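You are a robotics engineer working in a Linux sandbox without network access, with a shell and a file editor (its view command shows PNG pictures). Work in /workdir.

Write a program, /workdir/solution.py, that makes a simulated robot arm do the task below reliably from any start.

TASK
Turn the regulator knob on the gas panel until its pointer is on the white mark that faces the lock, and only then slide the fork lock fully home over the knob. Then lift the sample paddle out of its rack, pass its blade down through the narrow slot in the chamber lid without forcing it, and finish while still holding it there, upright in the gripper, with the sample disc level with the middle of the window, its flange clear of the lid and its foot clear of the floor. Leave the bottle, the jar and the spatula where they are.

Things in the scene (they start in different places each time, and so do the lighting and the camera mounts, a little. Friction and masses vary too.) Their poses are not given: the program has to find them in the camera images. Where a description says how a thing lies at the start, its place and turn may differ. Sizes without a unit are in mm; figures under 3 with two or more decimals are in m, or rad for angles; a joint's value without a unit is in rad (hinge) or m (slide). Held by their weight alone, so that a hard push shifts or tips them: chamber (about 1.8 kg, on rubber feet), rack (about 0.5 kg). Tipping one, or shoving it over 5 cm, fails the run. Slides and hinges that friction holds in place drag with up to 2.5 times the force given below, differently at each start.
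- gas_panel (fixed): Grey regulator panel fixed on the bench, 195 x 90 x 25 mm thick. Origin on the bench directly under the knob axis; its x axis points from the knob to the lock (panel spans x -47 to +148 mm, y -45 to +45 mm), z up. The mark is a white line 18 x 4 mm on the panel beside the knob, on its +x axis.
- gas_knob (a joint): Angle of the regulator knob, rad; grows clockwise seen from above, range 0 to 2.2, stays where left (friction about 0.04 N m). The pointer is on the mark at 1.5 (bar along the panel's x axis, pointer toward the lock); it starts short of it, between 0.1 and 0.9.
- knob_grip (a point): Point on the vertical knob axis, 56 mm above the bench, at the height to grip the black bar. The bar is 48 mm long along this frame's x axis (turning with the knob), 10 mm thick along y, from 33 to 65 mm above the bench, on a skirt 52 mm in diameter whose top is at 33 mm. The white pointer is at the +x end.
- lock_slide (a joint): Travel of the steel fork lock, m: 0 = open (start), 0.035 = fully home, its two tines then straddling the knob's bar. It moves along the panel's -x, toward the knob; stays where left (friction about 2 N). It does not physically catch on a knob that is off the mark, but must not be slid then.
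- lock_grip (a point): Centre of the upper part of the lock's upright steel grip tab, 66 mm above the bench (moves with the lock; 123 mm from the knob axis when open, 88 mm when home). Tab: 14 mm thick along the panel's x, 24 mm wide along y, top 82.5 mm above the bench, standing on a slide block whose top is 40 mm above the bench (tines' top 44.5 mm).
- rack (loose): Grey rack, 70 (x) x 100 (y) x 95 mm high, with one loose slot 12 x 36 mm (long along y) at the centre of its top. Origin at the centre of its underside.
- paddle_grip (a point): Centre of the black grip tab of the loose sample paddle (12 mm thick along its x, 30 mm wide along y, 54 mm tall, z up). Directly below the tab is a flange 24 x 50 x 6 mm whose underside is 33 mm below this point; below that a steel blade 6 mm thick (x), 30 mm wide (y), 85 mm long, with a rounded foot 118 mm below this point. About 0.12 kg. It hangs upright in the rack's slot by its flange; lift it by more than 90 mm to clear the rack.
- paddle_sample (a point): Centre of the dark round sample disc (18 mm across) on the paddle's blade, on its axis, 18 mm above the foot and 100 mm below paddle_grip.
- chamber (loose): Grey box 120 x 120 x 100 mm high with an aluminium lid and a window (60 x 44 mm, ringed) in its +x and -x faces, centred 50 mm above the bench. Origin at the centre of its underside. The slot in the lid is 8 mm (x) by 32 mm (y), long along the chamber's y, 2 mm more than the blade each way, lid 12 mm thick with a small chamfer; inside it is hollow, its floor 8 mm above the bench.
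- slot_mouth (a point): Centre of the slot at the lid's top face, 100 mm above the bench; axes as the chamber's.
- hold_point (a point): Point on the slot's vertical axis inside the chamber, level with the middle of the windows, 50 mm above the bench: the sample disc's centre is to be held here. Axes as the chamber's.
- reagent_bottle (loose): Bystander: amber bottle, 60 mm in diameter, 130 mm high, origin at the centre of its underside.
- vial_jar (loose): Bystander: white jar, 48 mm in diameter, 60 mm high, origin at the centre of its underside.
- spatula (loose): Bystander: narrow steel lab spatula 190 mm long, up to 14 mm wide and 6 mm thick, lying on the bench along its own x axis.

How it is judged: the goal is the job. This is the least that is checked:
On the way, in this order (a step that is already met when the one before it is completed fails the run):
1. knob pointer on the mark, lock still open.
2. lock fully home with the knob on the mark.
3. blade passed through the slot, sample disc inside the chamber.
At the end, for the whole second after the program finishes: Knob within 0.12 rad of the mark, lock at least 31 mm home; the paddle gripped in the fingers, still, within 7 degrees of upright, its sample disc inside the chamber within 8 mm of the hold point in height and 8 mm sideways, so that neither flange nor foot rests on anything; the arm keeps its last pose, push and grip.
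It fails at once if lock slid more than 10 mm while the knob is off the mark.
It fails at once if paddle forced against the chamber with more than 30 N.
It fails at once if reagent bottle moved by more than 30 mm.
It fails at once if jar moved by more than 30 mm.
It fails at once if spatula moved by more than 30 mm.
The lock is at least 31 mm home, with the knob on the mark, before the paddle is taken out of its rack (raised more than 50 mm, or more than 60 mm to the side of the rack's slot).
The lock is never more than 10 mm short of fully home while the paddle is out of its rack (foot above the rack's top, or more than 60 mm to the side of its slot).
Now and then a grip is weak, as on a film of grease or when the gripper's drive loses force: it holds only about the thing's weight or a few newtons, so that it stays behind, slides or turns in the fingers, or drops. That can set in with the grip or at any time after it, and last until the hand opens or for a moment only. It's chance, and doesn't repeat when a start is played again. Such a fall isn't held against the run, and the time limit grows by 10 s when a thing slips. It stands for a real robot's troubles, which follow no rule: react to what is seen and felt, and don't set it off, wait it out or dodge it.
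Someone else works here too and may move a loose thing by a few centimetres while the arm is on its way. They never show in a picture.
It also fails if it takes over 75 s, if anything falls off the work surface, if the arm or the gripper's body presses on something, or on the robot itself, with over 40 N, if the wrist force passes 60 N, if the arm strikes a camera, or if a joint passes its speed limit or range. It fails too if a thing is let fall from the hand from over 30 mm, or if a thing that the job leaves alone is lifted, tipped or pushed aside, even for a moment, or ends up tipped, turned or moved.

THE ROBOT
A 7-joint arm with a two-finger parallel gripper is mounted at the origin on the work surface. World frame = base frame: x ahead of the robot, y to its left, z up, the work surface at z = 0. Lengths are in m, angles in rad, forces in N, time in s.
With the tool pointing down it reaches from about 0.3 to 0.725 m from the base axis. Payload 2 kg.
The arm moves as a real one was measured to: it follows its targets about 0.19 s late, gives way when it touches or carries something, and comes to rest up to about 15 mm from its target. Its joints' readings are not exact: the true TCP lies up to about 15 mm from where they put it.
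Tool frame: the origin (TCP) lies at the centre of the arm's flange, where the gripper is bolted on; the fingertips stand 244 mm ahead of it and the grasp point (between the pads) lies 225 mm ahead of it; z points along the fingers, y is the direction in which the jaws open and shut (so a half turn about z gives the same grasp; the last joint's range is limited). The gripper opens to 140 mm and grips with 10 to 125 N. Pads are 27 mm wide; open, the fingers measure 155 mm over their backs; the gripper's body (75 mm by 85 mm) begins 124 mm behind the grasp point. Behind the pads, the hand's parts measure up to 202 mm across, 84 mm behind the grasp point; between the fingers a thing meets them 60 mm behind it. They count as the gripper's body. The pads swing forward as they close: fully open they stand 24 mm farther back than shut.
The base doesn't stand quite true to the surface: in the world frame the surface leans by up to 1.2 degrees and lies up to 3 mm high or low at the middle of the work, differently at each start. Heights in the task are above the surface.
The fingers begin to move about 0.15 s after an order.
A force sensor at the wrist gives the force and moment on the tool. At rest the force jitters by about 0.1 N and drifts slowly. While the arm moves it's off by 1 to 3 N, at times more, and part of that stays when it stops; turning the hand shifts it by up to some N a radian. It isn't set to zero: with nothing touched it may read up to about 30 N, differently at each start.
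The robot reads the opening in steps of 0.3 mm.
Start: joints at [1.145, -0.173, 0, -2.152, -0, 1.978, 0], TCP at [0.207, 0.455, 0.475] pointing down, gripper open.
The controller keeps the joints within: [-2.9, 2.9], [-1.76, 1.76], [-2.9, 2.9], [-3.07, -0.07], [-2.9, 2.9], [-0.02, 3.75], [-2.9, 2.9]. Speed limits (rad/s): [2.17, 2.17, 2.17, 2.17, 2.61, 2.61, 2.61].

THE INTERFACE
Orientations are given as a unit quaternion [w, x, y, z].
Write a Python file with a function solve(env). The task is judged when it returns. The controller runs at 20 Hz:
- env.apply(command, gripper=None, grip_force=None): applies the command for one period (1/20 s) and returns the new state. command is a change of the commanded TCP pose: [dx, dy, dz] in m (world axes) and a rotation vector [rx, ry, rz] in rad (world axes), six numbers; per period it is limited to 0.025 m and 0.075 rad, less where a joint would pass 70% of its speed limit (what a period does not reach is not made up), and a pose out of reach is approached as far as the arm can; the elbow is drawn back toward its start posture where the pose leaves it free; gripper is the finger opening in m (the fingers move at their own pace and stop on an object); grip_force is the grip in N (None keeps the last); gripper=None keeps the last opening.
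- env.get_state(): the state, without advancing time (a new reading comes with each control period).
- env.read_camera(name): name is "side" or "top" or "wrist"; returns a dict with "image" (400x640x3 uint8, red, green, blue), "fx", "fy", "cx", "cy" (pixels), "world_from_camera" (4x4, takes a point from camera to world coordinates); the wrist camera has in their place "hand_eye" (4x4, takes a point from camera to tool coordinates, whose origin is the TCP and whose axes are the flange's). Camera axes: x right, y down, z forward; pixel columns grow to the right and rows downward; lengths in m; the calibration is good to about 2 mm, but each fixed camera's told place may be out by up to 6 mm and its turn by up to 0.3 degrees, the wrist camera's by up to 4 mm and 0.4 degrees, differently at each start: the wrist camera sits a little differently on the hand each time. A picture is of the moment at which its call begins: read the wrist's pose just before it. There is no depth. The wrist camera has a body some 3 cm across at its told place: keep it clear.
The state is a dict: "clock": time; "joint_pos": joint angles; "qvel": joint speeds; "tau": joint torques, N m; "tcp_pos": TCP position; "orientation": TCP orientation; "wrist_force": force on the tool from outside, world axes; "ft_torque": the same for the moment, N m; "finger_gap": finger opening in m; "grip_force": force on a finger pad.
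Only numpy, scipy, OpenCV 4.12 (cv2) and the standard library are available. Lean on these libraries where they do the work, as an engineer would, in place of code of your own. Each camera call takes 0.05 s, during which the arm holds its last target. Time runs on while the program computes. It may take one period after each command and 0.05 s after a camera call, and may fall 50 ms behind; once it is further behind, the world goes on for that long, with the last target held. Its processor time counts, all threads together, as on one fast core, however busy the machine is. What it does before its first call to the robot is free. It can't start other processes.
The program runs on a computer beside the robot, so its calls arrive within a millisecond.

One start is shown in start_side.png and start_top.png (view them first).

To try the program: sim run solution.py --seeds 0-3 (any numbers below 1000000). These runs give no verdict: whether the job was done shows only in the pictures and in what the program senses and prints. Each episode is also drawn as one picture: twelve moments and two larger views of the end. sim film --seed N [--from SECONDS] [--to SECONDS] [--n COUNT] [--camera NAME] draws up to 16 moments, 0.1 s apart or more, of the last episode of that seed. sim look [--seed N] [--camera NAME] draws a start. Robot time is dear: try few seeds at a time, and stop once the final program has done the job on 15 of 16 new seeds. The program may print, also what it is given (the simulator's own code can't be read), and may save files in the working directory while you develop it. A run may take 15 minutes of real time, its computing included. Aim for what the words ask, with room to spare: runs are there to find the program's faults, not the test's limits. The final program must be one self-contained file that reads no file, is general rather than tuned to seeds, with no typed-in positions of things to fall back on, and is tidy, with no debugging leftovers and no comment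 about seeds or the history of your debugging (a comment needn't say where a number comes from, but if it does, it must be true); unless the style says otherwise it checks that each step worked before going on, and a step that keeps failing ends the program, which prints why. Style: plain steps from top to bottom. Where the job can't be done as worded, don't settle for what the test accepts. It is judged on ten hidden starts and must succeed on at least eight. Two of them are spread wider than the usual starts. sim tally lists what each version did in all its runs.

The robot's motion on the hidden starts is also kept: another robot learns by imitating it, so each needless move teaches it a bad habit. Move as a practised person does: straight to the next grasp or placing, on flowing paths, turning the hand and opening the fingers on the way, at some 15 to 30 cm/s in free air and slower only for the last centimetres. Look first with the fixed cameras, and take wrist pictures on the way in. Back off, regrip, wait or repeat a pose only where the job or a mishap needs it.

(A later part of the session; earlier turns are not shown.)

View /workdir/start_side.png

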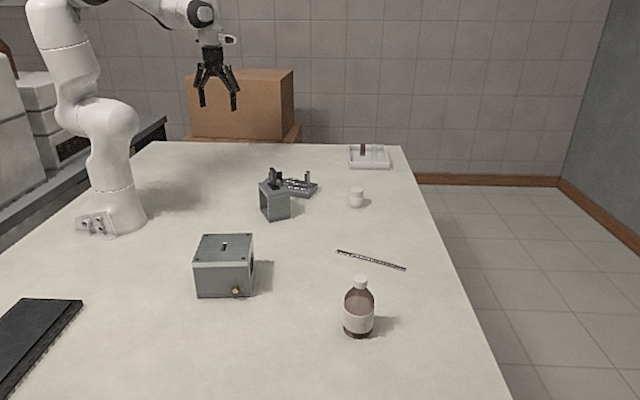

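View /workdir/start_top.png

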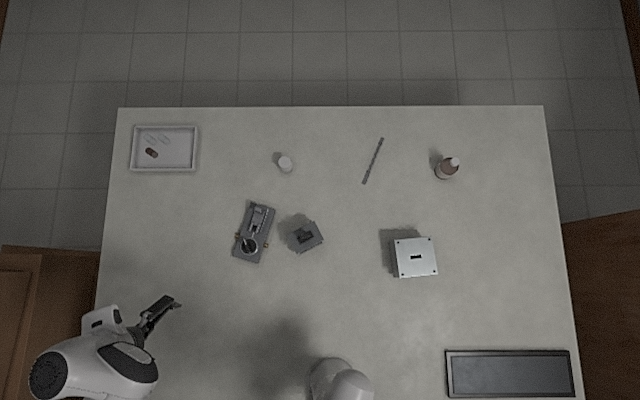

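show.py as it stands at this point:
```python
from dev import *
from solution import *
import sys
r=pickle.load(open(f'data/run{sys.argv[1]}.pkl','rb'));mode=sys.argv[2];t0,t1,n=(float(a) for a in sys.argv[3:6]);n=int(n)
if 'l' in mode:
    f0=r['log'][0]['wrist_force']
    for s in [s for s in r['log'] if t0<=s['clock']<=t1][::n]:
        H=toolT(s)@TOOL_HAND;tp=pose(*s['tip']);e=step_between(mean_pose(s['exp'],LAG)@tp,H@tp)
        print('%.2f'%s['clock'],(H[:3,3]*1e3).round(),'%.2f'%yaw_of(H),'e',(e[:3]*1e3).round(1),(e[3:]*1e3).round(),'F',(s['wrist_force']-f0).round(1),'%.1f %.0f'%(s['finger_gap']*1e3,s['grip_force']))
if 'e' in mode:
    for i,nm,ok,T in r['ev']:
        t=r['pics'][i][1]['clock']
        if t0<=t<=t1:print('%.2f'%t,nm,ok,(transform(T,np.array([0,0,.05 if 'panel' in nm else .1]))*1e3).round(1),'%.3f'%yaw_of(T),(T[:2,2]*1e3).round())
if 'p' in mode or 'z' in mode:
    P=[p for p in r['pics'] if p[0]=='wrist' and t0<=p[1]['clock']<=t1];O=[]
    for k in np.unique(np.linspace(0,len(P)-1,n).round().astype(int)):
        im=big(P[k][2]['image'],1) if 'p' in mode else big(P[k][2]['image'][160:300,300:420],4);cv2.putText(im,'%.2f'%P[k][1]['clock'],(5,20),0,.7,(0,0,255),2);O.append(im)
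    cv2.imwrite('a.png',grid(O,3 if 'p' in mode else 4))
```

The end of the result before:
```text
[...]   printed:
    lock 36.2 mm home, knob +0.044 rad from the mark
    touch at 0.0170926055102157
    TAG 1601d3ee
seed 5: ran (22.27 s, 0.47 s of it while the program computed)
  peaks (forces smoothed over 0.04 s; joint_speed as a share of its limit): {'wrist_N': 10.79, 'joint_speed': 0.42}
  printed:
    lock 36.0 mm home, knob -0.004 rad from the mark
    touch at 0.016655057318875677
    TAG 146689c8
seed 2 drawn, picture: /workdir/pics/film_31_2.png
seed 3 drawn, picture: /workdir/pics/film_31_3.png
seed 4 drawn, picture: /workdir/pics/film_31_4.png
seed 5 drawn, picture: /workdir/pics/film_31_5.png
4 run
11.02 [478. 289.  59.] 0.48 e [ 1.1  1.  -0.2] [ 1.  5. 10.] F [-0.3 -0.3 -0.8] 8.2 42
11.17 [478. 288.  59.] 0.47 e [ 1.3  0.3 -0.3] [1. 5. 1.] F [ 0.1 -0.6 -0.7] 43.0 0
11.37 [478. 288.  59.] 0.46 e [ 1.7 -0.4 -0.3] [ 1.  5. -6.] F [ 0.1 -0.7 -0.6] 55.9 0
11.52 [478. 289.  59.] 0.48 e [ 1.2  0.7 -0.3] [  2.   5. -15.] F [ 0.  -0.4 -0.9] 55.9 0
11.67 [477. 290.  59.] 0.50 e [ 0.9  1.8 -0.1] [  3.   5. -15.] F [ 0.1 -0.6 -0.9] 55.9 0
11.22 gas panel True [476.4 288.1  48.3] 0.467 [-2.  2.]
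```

```bash
cd /workdir; python3 show.py 2 le 12 30 3 | cut -c1-130;python3 show.py 4 le 9 22 4 | cut -c1-130; python3 show.py 3 e 0 8 1;  python3 show.py 2 z 13 30 12; cp a.png b.png; python3 show.py 3 p 1.5 8 9
```

View /workdir/a.png

View /workdir/b.png

```text
12.02 [564. 147. 188.] -1.10 e [ 8.   3.4 -1.6] [-6. 10. 33.] F [-2.1  0.7 -0.1] 49.9 0
12.22 [563. 105. 192.] -1.32 e [ 7.   2.4 -2.1] [-1.  9. 29.] F [ 0.6 -0.4  0.4] 49.9 0
12.42 [563.  64. 196.] -1.55 e [ 6.   1.9 -3.8] [ 3.  7. 22.] F [-1.9  0.5  1.1] 49.9 0
12.62 [560.  27. 200.] -1.75 e [ 2.2  4.  -5.3] [ 6. 12. 25.] F [-1.1 -1.5  0.9] 49.9 0
12.82 [561.  -4. 202.] -1.87 e [-0.2 -0.8 -3. ] [ 7. 10. 10.] F [-1.5  0.1  0.8] 49.9 0
13.02 [560. -10. 196.] -1.89 e [-2.2 -0.6  2.4] [ 7.  9. 14.] F [-1.4  0.2  0.6] 49.9 0
13.17 [560.  -8. 185.] -1.89 e [-2.1  2.   3.1] [ 4.  8. 14.] F [-0.9  0.6  1. ] 49.9 0
13.37 [560.  -8. 167.] -1.89 e [-1.9  2.4  0.4] [-1. 10. 12.] F [-1.   0.6 -0.2] 49.9 0
13.57 [560.  -9. 150.] -1.89 e [-1.5  0.6 -0.7] [-5. 10.  4.] F [-1.9  0.9 -0.3] 49.9 0
13.77 [560. -10. 136.] -1.89 e [-1.2  0.  -1. ] [-8. 10. -5.] F [-1.3  0.6 -1. ] 49.9 0
13.92 [559. -10. 130.] -1.89 e [-1.2 -0.  -1.6] [-8. 12. -9.] F [-1.1  0.5 -0.2] 49.9 0
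14.07 [560.  -9. 130.] -1.89 e [-0.4  0.5 -0.9] [ -7.  10. -10.] F [-1.1  0.3  0.3] 49.9 0
14.22 [560.  -9. 130.] -1.89 e [-0.1  1.  -1.1] [ -6.  10. -10.] F [-1.4  0.6 -0.1] 15.2 0
14.37 [561.  -8. 131.] -1.88 e [ 1.   1.2 -0.4] [-4.  7. -8.] F [-1.3  0.6 -1.1] 10.7 59
14.57 [561.  -8. 131.] -1.88 e [ 0.9  1.7 -2.3] [-2.  7. -5.] F [-1.5  0.6 -1.1] 11.4 23
14.77 [562.  -7. 139.] -1.88 e [ 2.   2.5 -7.8] [ 1.  6. -5.] F [-1.7  1.1 -1.8] 11.4 22
14.97 [563.  -6. 169.] -1.88 e [ 2.4  3.6 -6.8] [ 8. 10. -5.] F [-3.3 -0.6  0.6] 11.4 22
15.12 [563.  -5. 196.] -1.88 e [ 2.4  4.6 -4.2] [13.  7. -4.] F [-2.6  0.6 -0.1] 11.4 22
15.32 [562.  -4. 230.] -1.88 e [ 1.5  8.5 -1.5] [19.  3. -2.] F [-2.6  0.9  0.5] 11.4 22
15.52 [562.  -9. 257.] -1.88 e [ 1.9 12.8  1. ] [22. -0. -3.] F [-1.8  1.6  0.4] 11.4 22
15.72 [562. -45. 264.] -1.90 e [ 1.9 11.6  0.8] [20. -5. -3.] F [ 0.5  1.1 -0.2] 11.4 22
15.87 [559. -84. 262.] -1.92 e [-1.8  7.4 -0.7] [18. -4. -5.] F [-1.8  1.1  0.2] 11.4 22
16.07 [ 557. -136.  259.] -1.94 e [-4.5  1.5 -1.7] [12. -3. -5.] F [-0.6  1.8 -1.1] 11.4 22
16.27 [ 557. -185.  257.] -1.96 e [-6.3 -2.1 -1.6] [ 1. -0. -3.] F [-1.1 -0.3 -0.8] 11.4 22
16.47 [ 558. -219.  254.] -1.98 e [-6.2 -6.4 -1.1] [-8.  2. -2.] F [-1.3 -2.3 -1.1] 11.4 22
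16.62 [ 559. -227.  250.] -1.98 e [-5.9 -5.2 -0.9] [-8.  7. -1.] F [-2.1  0.2 -1. ] 11.4 22
16.82 [ 561. -225.  241.] -1.98 e [-5.1  0.8 -3. ] [-6. 15.  4.] F [-2.2  0.2 -0.5] 11.4 22
17.02 [ 564. -226.  234.] -1.98 e [-2.3  3.  -2.8] [-5. 15.  4.] F [-0.6  0.7 -1.1] 11.4 22
17.22 [ 566. -230.  228.] -1.98 e [-0.4  1.7 -1.5] [-5. 13.  1.] F [-1.6  0.9 -1.2] 11.4 22
17.37 [ 567. -232.  225.] -1.98 e [ 0.1  0.7 -1.2] [-4. 13. -0.] F [-1.4  1.2 -0.9] 11.4 22
17.57 [ 567. -232.  224.] -1.98 e [ 1.1  0.6 -0.7] [-3. 11. -1.] F [-1.3  0.6 -1.1] 11.4 22
17.77 [ 568. -232.  224.] -1.98 e [2.4 0.9 0.5] [-2.  8. -0.] F [-1.4  0.5 -1.4] 11.4 22
17.97 [ 570. -233.  222.] -1.98 e [4.1 0.3 3.1] [-1.  5. -0.] F [-1.5  0.4 -0.8] 11.4 22
18.12 [ 571. -233.  218.] -1.98 e [ 5.2 -0.6  3.4] [-1.  4. -0.] F [-1.2  0.7  2.1] 11.4 22
18.32 [ 570. -234.  215.] -1.98 e [ 5.1 -1.3  5.8] [-0.  2. -1.] F [-1.4  0.9  3.6] 11.4 25
18.52 [ 570. -234.  209.] -1.98 e [ 5.2 -1.5  5.9] [-0. -1. -1.] F [-2.9  1.2  8.3] 11.7 29
12.02 rack False [557.9   0.2 100. ] 2.812 [0. 0.]
12.27 rack False [557.9   0.2 100. ] 2.812 [0. 0.]
12.42 rack True [563.1  -8.8 100.9] 2.776 [-5.  0.]
12.67 rack True [562.5  -9.8 101. ] 2.777 [-9.  1.]
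12.92 rack True [561.7 -10.1 101.4] 2.779 [-1.  2.]
13.17 rack True [561.3 -10.1 101.8] 2.783 [-1.  2.]
13.42 rack True [560.8  -9.7 102.3] 2.786 [-1. -0.]
13.67 rack True [560.6  -9.  103.1] 2.789 [-1. -0.]
14.62 held 0.4 [ 0.7  0.1  1.1 -1.8  6.2 -0.9] True [  -0.    -0.2 -116.9] -0.001 [6. 2.]
14.87 held 1.4 [ 0.2  0.3 -0.5 -0.5  5.6 -0.9] True [  -0.5    0.2 -118.5] -0.001 [6. 0.]
15.12 held 1.6 [  1.    0.2   0.1   0.1 -32.7  -0.9] True [   4.9    0.2 -117.9] -0.001 [-33.  -0.]
15.37 held 1.4 [  1.1   0.1  -0.5  -0.3 -26.3  -0.9] True [   4.2    0.1 -118.5] -0.001 [-26.   0.]
15.37 chamber False [ 563.7 -221.2  100. ] 2.732 [0. 0.]
15.62 held 1.4 [  0.9   0.2  -0.6  -0.6 -32.2  -0.9] True [   4.8    0.1 -118.5] -0.001 [-32.   1.]
15.62 chamber False [ 563.7 -221.2  100. ] 2.732 [0. 0.]
15.87 held 1.1 [  0.8   0.2  -0.5   0.5 -31.1  -0.9] True [   4.5    0.2 -118.4] -0.001 [-31.  -1.]
15.87 chamber False [ 563.7 -221.2  100. ] 2.732 [0. 0.]
16.12 held 1.4 [  0.9   0.1  -0.4  -1.9 -31.9  -0.9] True [   4.7   -0.2 -118.3] -0.001 [-32.   2.]
16.12 chamber True [ 566.4 -235.6  102.1] 2.730 [-1.  1.]
16.37 held 1.2 [  0.7   0.1  -0.7  -1.5 -37.7  -0.9] True [   5.2   -0.1 -118.6] -0.001 [-38.   2.]
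16.37 chamber True [ 565.5 -235.1  102.3] 2.731 [-2.  0.]
16.62 held 1.1 [  0.9   0.1  -0.5   0.1 -25.2  -0.9] True [   3.9    0.2 -118.4] -0.001 [-25.  -0.]
16.62 chamber True [ 565.2 -234.4  102.1] 2.733 [-1.  0.]
16.87 held 1.0 [  0.9   0.1  -0.7  -0.2 -25.6  -0.9] True [   3.9    0.1 -118.6] -0.001 [-26.   0.]
16.87 chamber True [ 565.3 -234.2  102. ] 2.734 [-1. -0.]
17.12 held 1.0 [  0.9   0.1  -0.6  -1.5 -27.   -0.9] True [   4.1   -0.1 -118.6] -0.001 [-27.   2.]
17.12 chamber True [ 565.2 -234.   102.1] 2.734 [-1. -0.]
17.37 held 1.3 [  0.9   0.2  -0.6   0.  -28.8  -0.9] True [   4.3    0.2 -118.6] -0.001 [-29.   0.]
17.37 chamber True [ 565.1 -233.8  102.2] 2.734 [-1. -1.]
17.62 held 1.3 [  1.    0.1  -0.4   0.1 -27.4  -0.9] True [   4.2    0.1 -118.4] -0.001 [-27.  -0.]
17.62 chamber True [ 565.1 -233.8  102. ] 2.734 [-2. -1.]
17.87 held 1.2 [  0.9  -0.1  -0.2  -0.1 -27.8  -0.9] True [   4.2   -0.1 -118.1] -0.001 [-28.   0.]
17.87 chamber True [ 565.1 -233.8  101.7] 2.735 [-1.  0.]
18.12 held 1.3 [  0.9  -0.2  -0.1  -2.6 -29.9  -0.9] True [   4.4   -0.5 -118. ] -0.001 [-30.   3.]
18.12 chamber True [ 565.1 -233.6  101.6] 2.735 [-1. -0.]
18.37 held 3.2 [  1.6   0.2   2.   -1.7 -25.3  -1. ] True [   4.6    0.  -115.9] -0.001 [-25.   2.]
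9.02 [566. 195.  74.] -0.14 e [20.4 -2.  -1.4] [  3. -26.  -1.] F [ 5.   0.6 -0.4] 22.4 41
9.27 [565. 199.  72.] -0.13 e [ 1.   3.  -1.3] [-1. -5.  3.] F [0.8 2.  0.2] 55.9 0
9.47 [568. 200.  78.] -0.13 e [ 1.5  4.3 -6.5] [-2. -1.  3.] F [ 0.9  2.3 -0.9] 55.9 0
9.72 [572. 200. 121.] -0.14 e [ 5.6  5.2 -6.7] [1. 4. 3.] F [0.7 3.  1.7] 55.9 0
9.97 [575. 188. 167.] -0.23 e [4.8 8.1 4.1] [ 7. -4. 17.] F [-0.5  1.   1.9] 49.9 0
10.22 [585. 146. 176.] -0.47 e [3.7 2.7 0.2] [ 0. -5. 25.] F [1.5 3.9 1. ] 49.9 0
10.47 [595. 101. 183.] -0.74 e [ 2.4 -1.9 -2.4] [-7. -3. 27.] F [ 1.4  1.2 -0.4] 49.9 0
10.72 [602.  61. 193.] -1.02 e [-1.8 -1.7 -1.4] [-8.  0. 27.] F [ 1.9  0.6 -0.5] 49.9 0
10.97 [611.  22. 203.] -1.29 e [-4.9 -1.8  0.1] [-7.  0. 20.] F [2.9 2.4 1.2] 49.9 0
11.22 [624.  -6. 209.] -1.40 e [-4.9 -3.3  2.5] [-6. -2. 19.] F [2. 2. 1.] 49.9 0
11.47 [630. -10. 193.] -1.41 e [-3.7 -0.7 -0.5] [-8.  7.  8.] F [ 2.5  2.4 -0.6] 49.9 0
11.72 [636.  -7. 171.] -1.40 e [ 1.8  1.9 -2.9] [-10.  11.   9.] F [ 2.6  3.5 -0.4] 49.9 0
11.97 [636.  -8. 151.] -1.40 e [ 3.1  1.2 -2.2] [-9. 10.  5.] F [2.  2.4 0.8] 49.9 0
12.22 [634.  -7. 136.] -1.40 e [ 2.1  1.  -2.2] [-7. 10.  4.] F [ 1.9  2.8 -0.7] 49.9 0
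12.42 [634.  -7. 133.] -1.41 e [ 2.4  1.  -1.3] [-5.  8. -2.] F [1.9 2.5 0.3] 49.9 0
12.62 [635.  -6. 133.] -1.42 e [ 3.4  1.4 -0.9] [-2.  6. -7.] F [-0.9  2.6  0.2] 15.2 0
12.87 [635.  -6. 132.] -1.42 e [ 3.6  1.7 -1. ] [ 2.  5. -8.] F [1.9 1.9 1.2] 10.7 59
13.12 [635.  -4. 138.] -1.42 e [ 3.3  3.7 -6.7] [ 7.  5. -6.] F [ 1.9  2.7 -2.8] 10.7 58
13.37 [635.  -4. 172.] -1.42 e [ 3.3  3.7 -6.7] [14.  6. -7.] F [ 1.2  2.9 -1.1] 10.7 58
13.62 [635.  -4. 217.] -1.42 e [ 2.6  4.2 -1.7] [19.  2. -5.] F [ 1.1  3.8 -1.5] 10.7 58
13.87 [633.  -3. 254.] -1.42 e [ 1.7 13.   0.3] [25.  1. -1.] F [ 2.   3.1 -1.4] 10.7 58
14.12 [629. -43. 264.] -1.48 e [ 3.6 11.8 -1.7] [21. -1. -5.] F [ 3.9  4.  -1.9] 10.7 58
14.37 [ 621. -110.  264.] -1.57 e [ 2.6  1.  -0.7] [ 13.  -1. -15.] F [ 2.2  0.5 -0.9] 10.7 58
14.62 [ 608. -171.  263.] -1.66 e [-2.3 -0.7 -0.2] [  6.   1. -13.] F [2.1 1.7 0.4] 10.7 58
14.87 [ 599. -231.  263.] -1.74 e [-2.7 -3.   2. ] [-7. -3. -9.] F [ 4.3  1.2 -2.2] 10.7 58
15.12 [ 587. -289.  257.] -1.82 e [-8.6 -2.  -1. ] [-8.  7. -9.] F [ 2.3  2.2 -2.1] 10.7 58
15.37 [ 582. -328.  253.] -1.87 e [-9.4 -4.  -2.1] [ -6.  10. -10.] F [ 3.2 -0.3 -0.9] 10.7 58
15.62 [ 590. -333.  248.] -1.87 e [-2.4  0.1  0.2] [-8.  8. -2.] F [ 2.4  2.1 -1.2] 10.7 58
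15.87 [ 597. -334.  242.] -1.87 e [2.8 4.  2.9] [-6.  5.  2.] F [ 3.2  1.6 -0.7] 10.7 58
16.12 [ 597. -340.  233.] -1.87 e [2.4 2.4 1. ] [-3.  5. -4.] F [ 3.1  2.1 -1.8] 10.7 58
16.37 [ 597. -342.  228.] -1.88 e [ 1.1  2.4 -1.8] [ 4.  6. -5.] F [ 2.4  1.6 -1.8] 10.7 58
16.62 [ 597. -342.  228.] -1.87 e [ 2.3  2.8 -1.9] [ 8.  2. -4.] F [ 2.8  1.8 -1.6] 10.7 58
16.87 [ 598. -343.  229.] -1.87 e [ 3.1  2.3 -1.2] [11. -2. -3.] F [ 2.5  2.2 -1.2] 10.7 58
17.12 [ 597. -344.  228.] -1.87 e [ 2.9  1.6 -1.3] [15. -4. -3.] F [ 1.8  1.9 -1. ] 10.7 58
17.37 [ 596. -345.  228.] -1.87 e [ 2.   0.4 -1.4] [16. -4. -2.] F [ 2.3  2.2 -1. ] 10.7 58
17.62 [ 596. -347.  228.] -1.87 e [ 1.  -1.3 -1.6] [14. -2. -1.] F [ 2.9  2.1 -1. ] 10.7 58
17.87 [ 595. -347.  228.] -1.87 e [ 0.7 -2.2 -1.5] [11. -1.  2.] F [ 2.7  2.4 -1.2] 10.7 58
18.12 [ 596. -347.  229.] -1.86 e [ 1.  -2.4 -0.3] [ 9. -2.  5.] F [ 3.4  2.1 -1.1] 10.7 58
18.37 [ 596. -347.  231.] -1.86 e [ 1.3 -2.5  0.7] [ 7. -2.  8.] F [ 2.9  1.6 -1.5] 10.7 58
18.62 [ 596. -347.  231.] -1.86 e [ 1.3 -2.5  1.1] [ 6. -2.  8.] F [ 2.8  1.8 -1.4] 10.7 58
18.87 [ 596. -347.  231.] -1.87 e [ 1.4 -2.3  1.3] [ 4. -2.  3.] F [ 2.6  1.7 -1. ] 10.7 58
19.12 [ 596. -346.  225.] -1.87 e [ 1.3 -1.7  0.8] [ 3. -3.  0.] F [ 2.1  1.8 -2.1] 10.7 58
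19.37 [ 596. -343.  219.] -1.87 e [1.7 0.7 1.9] [ 4. -4. -0.] F [ 2.4  2.2 -0.5] 10.7 59
19.62 [ 595. -343.  208.] -1.87 e [ 0.2  1.1 -1.4] [ 5. -3. -1.] F [ 3.6  2.7 -1.2] 10.7 58
19.87 [ 594. -343.  198.] -1.87 e [ 0.1  1.2 -0.8] [ 4. -6. -1.] F [ 3.7  1.7 -0.8] 10.7 59
20.12 [ 594. -342.  186.] -1.87 e [0.1 1.4 1.4] [ 2. -9. -0.] F [ 3.7  2.2 -1. ] 10.7 59
20.37 [ 594. -342.  172.] -1.87 e [0.2 1.6 2. ] [  2. -10.   0.] F [ 4.2  1.6 -0.6] 10.7 59
20.62 [ 594. -342.  159.] -1.87 e [0.1 1.8 0.1] [  2. -10.   1.] F [ 4.4  1.6 -1.1] 10.7 59
20.82 [ 594. -342.  157.] -1.87 e [0.1 1.8 0. ] [  2. -10.   2.] F [ 3.9  1.8 -1.1] 10.7 59
21.02 [ 594. -342.  157.] -1.87 e [0.1 1.8 0.5] [  2. -10.   2.] F [ 3.9  1.8 -0.8] 10.7 59
21.22 [ 594. -342.  157.] -1.87 e [0.2 1.9 1.3] [  2. -10.   3.] F [ 3.9  1.9 -0.6] 10.7 59
21.42 [ 594. -342.  155.] -1.87 e [0.2 1.9 1.3] [  2. -11.   3.] F [ 4.1  2.  -0.8] 10.7 59
21.62 [ 594. -342.  153.] -1.87 e [0.2 1.9 0.8] [  1. -11.   3.] F [ 3.8  2.  -0.8] 10.7 59
21.82 [ 594. -342.  151.] -1.87 e [0.2 1.9 0.1] [  2. -11.   3.] F [ 4.1  2.1 -0.5] 10.7 59
9.17 gas panel True [479.9 206.8  53.4] -0.135 [-1.  2.]
9.57 rack False [621.4   2.7 100. ] -3.029 [0. 0.]
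9.82 rack False [621.4   2.7 100. ] -3.029 [0. 0.]
10.07 rack False [621.4   2.7 100. ] -3.029 [0. 0.]
10.32 rack False [621.4   2.7 100. ] -3.029 [0. 0.]
10.57 rack False [621.4   2.7 100. ] -3.029 [0. 0.]
10.82 rack True [635.3  -7.6 103.7] -2.964 [-4. -4.]
11.07 rack True [633.1  -9.5 106.4] -3.022 [-2.  7.]
11.32 rack True [633.   -9.7 106.1] -3.021 [1. 9.]
11.57 rack True [632.9  -9.6 105.6] -3.022 [-2.  8.]
11.82 rack True [632.5  -8.8 105.6] -3.021 [-2. 10.]
12.07 rack True [632.3  -8.5 105.4] -3.020 [-2.  8.]
13.02 held 0.1 [ -0.   -0.4   0.2  -0.3 -12.2   0.5] True [   1.4   -0.4 -117.8] 0.001 [-12.   0.]
13.27 held 0.2 [ -0.1  -0.3  -0.1  -0.7 -26.3   0.5] True [   3.    -0.4 -118.1] 0.001 [-26.   1.]
13.52 held 0.6 [ -0.4  -0.2   0.2  -1.1 -45.6   0.5] True [   5.    -0.4 -117.7] 0.001 [-46.   1.]
13.77 held 1.1 [  0.5  -0.3   0.8  -2.4 -16.8   0.5] True [   2.5   -0.6 -117.2] 0.001 [-17.   2.]
13.77 chamber False [ 588.4 -328.8  100. ] 2.843 [0. 0.]
14.02 held 0.5 [ 0.6 -0.3  0.7  2.4 -0.3  0.5] True [   0.6    0.  -117.3] 0.001 [-0. -2.]
14.02 chamber False [ 588.4 -328.8  100. ] 2.843 [0. 0.]
14.27 held 0.2 [ -0.5  -0.4   0.5  -2.3 -32.9   0.5] True [   3.4   -0.7 -117.4] 0.001 [-33.   2.]
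14.27 chamber False [ 588.4 -328.8  100. ] 2.843 [0. 0.]
14.52 held 0.6 [ -0.1  -0.4   1.1  -3.  -27.7   0.5] True [   3.1   -0.8 -116.8] 0.001 [-28.   3.]
14.52 chamber False [ 588.4 -328.8  100. ] 2.843 [0. 0.]
14.77 held 0.7 [ -0.1  -0.4   1.1  -2.8 -27.2   0.5] True [   3.1   -0.7 -116.8] 0.001 [-27.   3.]
14.77 chamber False [ 588.4 -328.8  100. ] 2.843 [0. 0.]
15.02 held 1.1 [  0.3  -0.3   1.1  -2.4 -23.3   0.5] True [   3.    -0.6 -116.8] 0.001 [-23.   2.]
15.02 chamber True [ 595.7 -344.8  107.6] 2.842 [-0. -1.]
15.27 held 0.8 [ -0.   -0.4   1.1  -2.9 -26.5   0.5] True [   3.1   -0.7 -116.8] 0.001 [-26.   3.]
15.27 chamber True [ 594.7 -344.3  107.7] 2.842 [-0. -0.]
15.52 held 1.0 [  0.4  -0.3   1.3   1.8 -15.9   0.6] True [   2.2   -0.  -116.7] 0.001 [-16.  -2.]
15.52 chamber True [ 594.4 -344.3  107.9] 2.843 [4. 1.]
15.77 held 0.9 [  0.2  -0.3   1.4  -0.6 -20.    0.5] True [   2.6   -0.4 -116.6] 0.001 [-20.   1.]
15.77 chamber True [ 594.4 -344.2  107.9] 2.842 [3. 1.]
16.02 held 1.0 [ 0.7 -0.5  1.8 -2.4 -0.8  0.5] True [   0.8   -0.8 -116.2] 0.001 [-1.  2.]
16.02 chamber True [ 594.4 -344.   107.9] 2.843 [3. 1.]
16.27 held 1.1 [  0.2  -0.4   1.5  -3.  -22.1   0.5] True [   2.8   -0.8 -116.5] 0.001 [-22.   3.]
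16.27 chamber True [ 594.4 -343.8  107.8] 2.843 [3. 1.]
16.52 held 1.1 [ 0.9 -0.4  1.8 -0.5  8.7  0.5] True [  -0.1   -0.5 -116.2] 0.001 [9. 0.]
16.52 chamber True [ 594.3 -343.7  107.7] 2.843 [2. 1.]
16.77 held 1.1 [ 0.8 -0.5  1.9 -3.3  3.7  0.5] True [   0.4   -0.9 -116.1] 0.001 [4. 3.]
16.77 chamber True [ 594.3 -343.7  107.7] 2.843 [3. 1.]
17.02 held 1.1 [  0.4  -0.2   1.   -0.1 -17.9   0.5] True [   2.5   -0.2 -117. ] 0.001 [-18.   0.]
17.02 chamber True [ 594.3 -343.8  107.6] 2.843 [3. 1.]
17.27 held 1.1 [  0.4  -0.3   1.4  -0.6 -17.    0.5] True [   2.4   -0.4 -116.6] 0.001 [-17.   1.]
17.27 chamber True [ 594.3 -343.8  107.5] 2.843 [2. 1.]
17.52 held 1.1 [  0.3  -0.4   1.5  -1.9 -20.    0.5] True [   2.6   -0.6 -116.5] 0.001 [-20.   2.]
17.52 chamber True [ 594.2 -343.8  107.6] 2.844 [3. 1.]
17.77 held 1.1 [  0.4  -0.4   1.4   0.8 -15.1   0.5] True [   2.2   -0.3 -116.6] 0.001 [-15.  -1.]
17.77 chamber True [ 594.3 -343.8  107.7] 2.844 [4. 1.]
18.02 held 1.1 [  0.3  -0.4   1.6  -1.7 -19.1   0.5] True [   2.5   -0.6 -116.4] 0.001 [-19.   2.]
18.02 chamber True [ 594.3 -343.8  107.9] 2.844 [4. 1.]
18.27 held 1.1 [  0.3  -0.4   1.5  -1.7 -18.1   0.5] True [   2.5   -0.6 -116.4] 0.001 [-18.   2.]
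18.27 chamber True [ 594.4 -343.8  107.9] 2.844 [4. 2.]
18.52 held 1.1 [  0.4  -0.3   1.3  -1.2 -18.    0.5] True [   2.5   -0.5 -116.7] 0.001 [-18.   1.]
18.52 chamber True [ 594.4 -343.8  108. ] 2.844 [4. 2.]
18.77 held 1.1 [  0.4  -0.3   1.2  -1.3 -18.2   0.5] True [   2.5   -0.5 -116.8] 0.001 [-18.   1.]
18.77 chamber True [ 594.4 -343.8  108. ] 2.844 [4. 2.]
19.02 held 1.1 [  0.3  -0.3   1.4  -0.7 -18.6   0.5] True [   2.5   -0.4 -116.6] 0.001 [-19.   1.]
19.02 chamber True [ 594.5 -343.8  108.1] 2.844 [4. 2.]
19.27 held 1.0 [  0.4  -0.3   1.4   1.1 -14.5   0.5] True [   2.1   -0.2 -116.6] 0.001 [-14.  -1.]
19.27 chamber True [ 594.4 -343.6  107.7] 2.844 [3. 1.]
19.52 held 1.0 [ 1.2 -0.3  2.   3.1 21.7  0.6] True [  -1.4    0.  -116. ] 0.001 [22. -3.]
19.77 held 1.1 [ 0.7 -0.3  1.9  0.9 -1.3  0.5] True [   0.8   -0.2 -116.1] 0.001 [-1. -1.]
20.02 held 1.0 [  0.2  -0.3   1.5   0.7 -22.7   0.5] True [   2.8   -0.2 -116.5] 0.001 [-23.  -1.]
20.27 held 0.9 [ -0.3  -0.2   1.1   1.2 -43.    0.5] True [   4.8   -0.  -116.8] 0.001 [-43.  -1.]
20.52 held 0.8 [  0.3  -0.4   1.3  -1.4 -16.    0.5] True [   2.2   -0.5 -116.7] 0.001 [-16.   1.]
0.57 gas panel False [467.2 284.7  50. ] 0.512 [0. 0.]
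0.82 gas panel True [482.9 291.2  49.9] 0.432 [-0.  1.]
1.07 gas panel True [482.7 291.   50.4] 0.435 [-1.  5.]
1.32 gas panel True [481.3 290.9  51.1] 0.439 [-4.  3.]
1.57 gas panel True [479.9 290.3  51.7] 0.445 [-1. -1.]
1.82 gas panel True [479.1 289.6  51.4] 0.452 [2. 0.]
2.07 gas panel True [478.1 289.   50.8] 0.457 [-6. -3.]
2.32 gas panel True [477.7 288.1  50.2] 0.460 [-4. -0.]
2.57 gas panel True [477.  288.   49.5] 0.459 [-1.  0.]
2.82 gas panel True [476.3 288.5  49. ] 0.459 [-2.  1.]
5.32 gas panel True [476.6 288.   48.6] 0.461 [-3.  2.]
7.42 gas panel True [476.5 287.9  48.4] 0.463 [-2.  2.]
```

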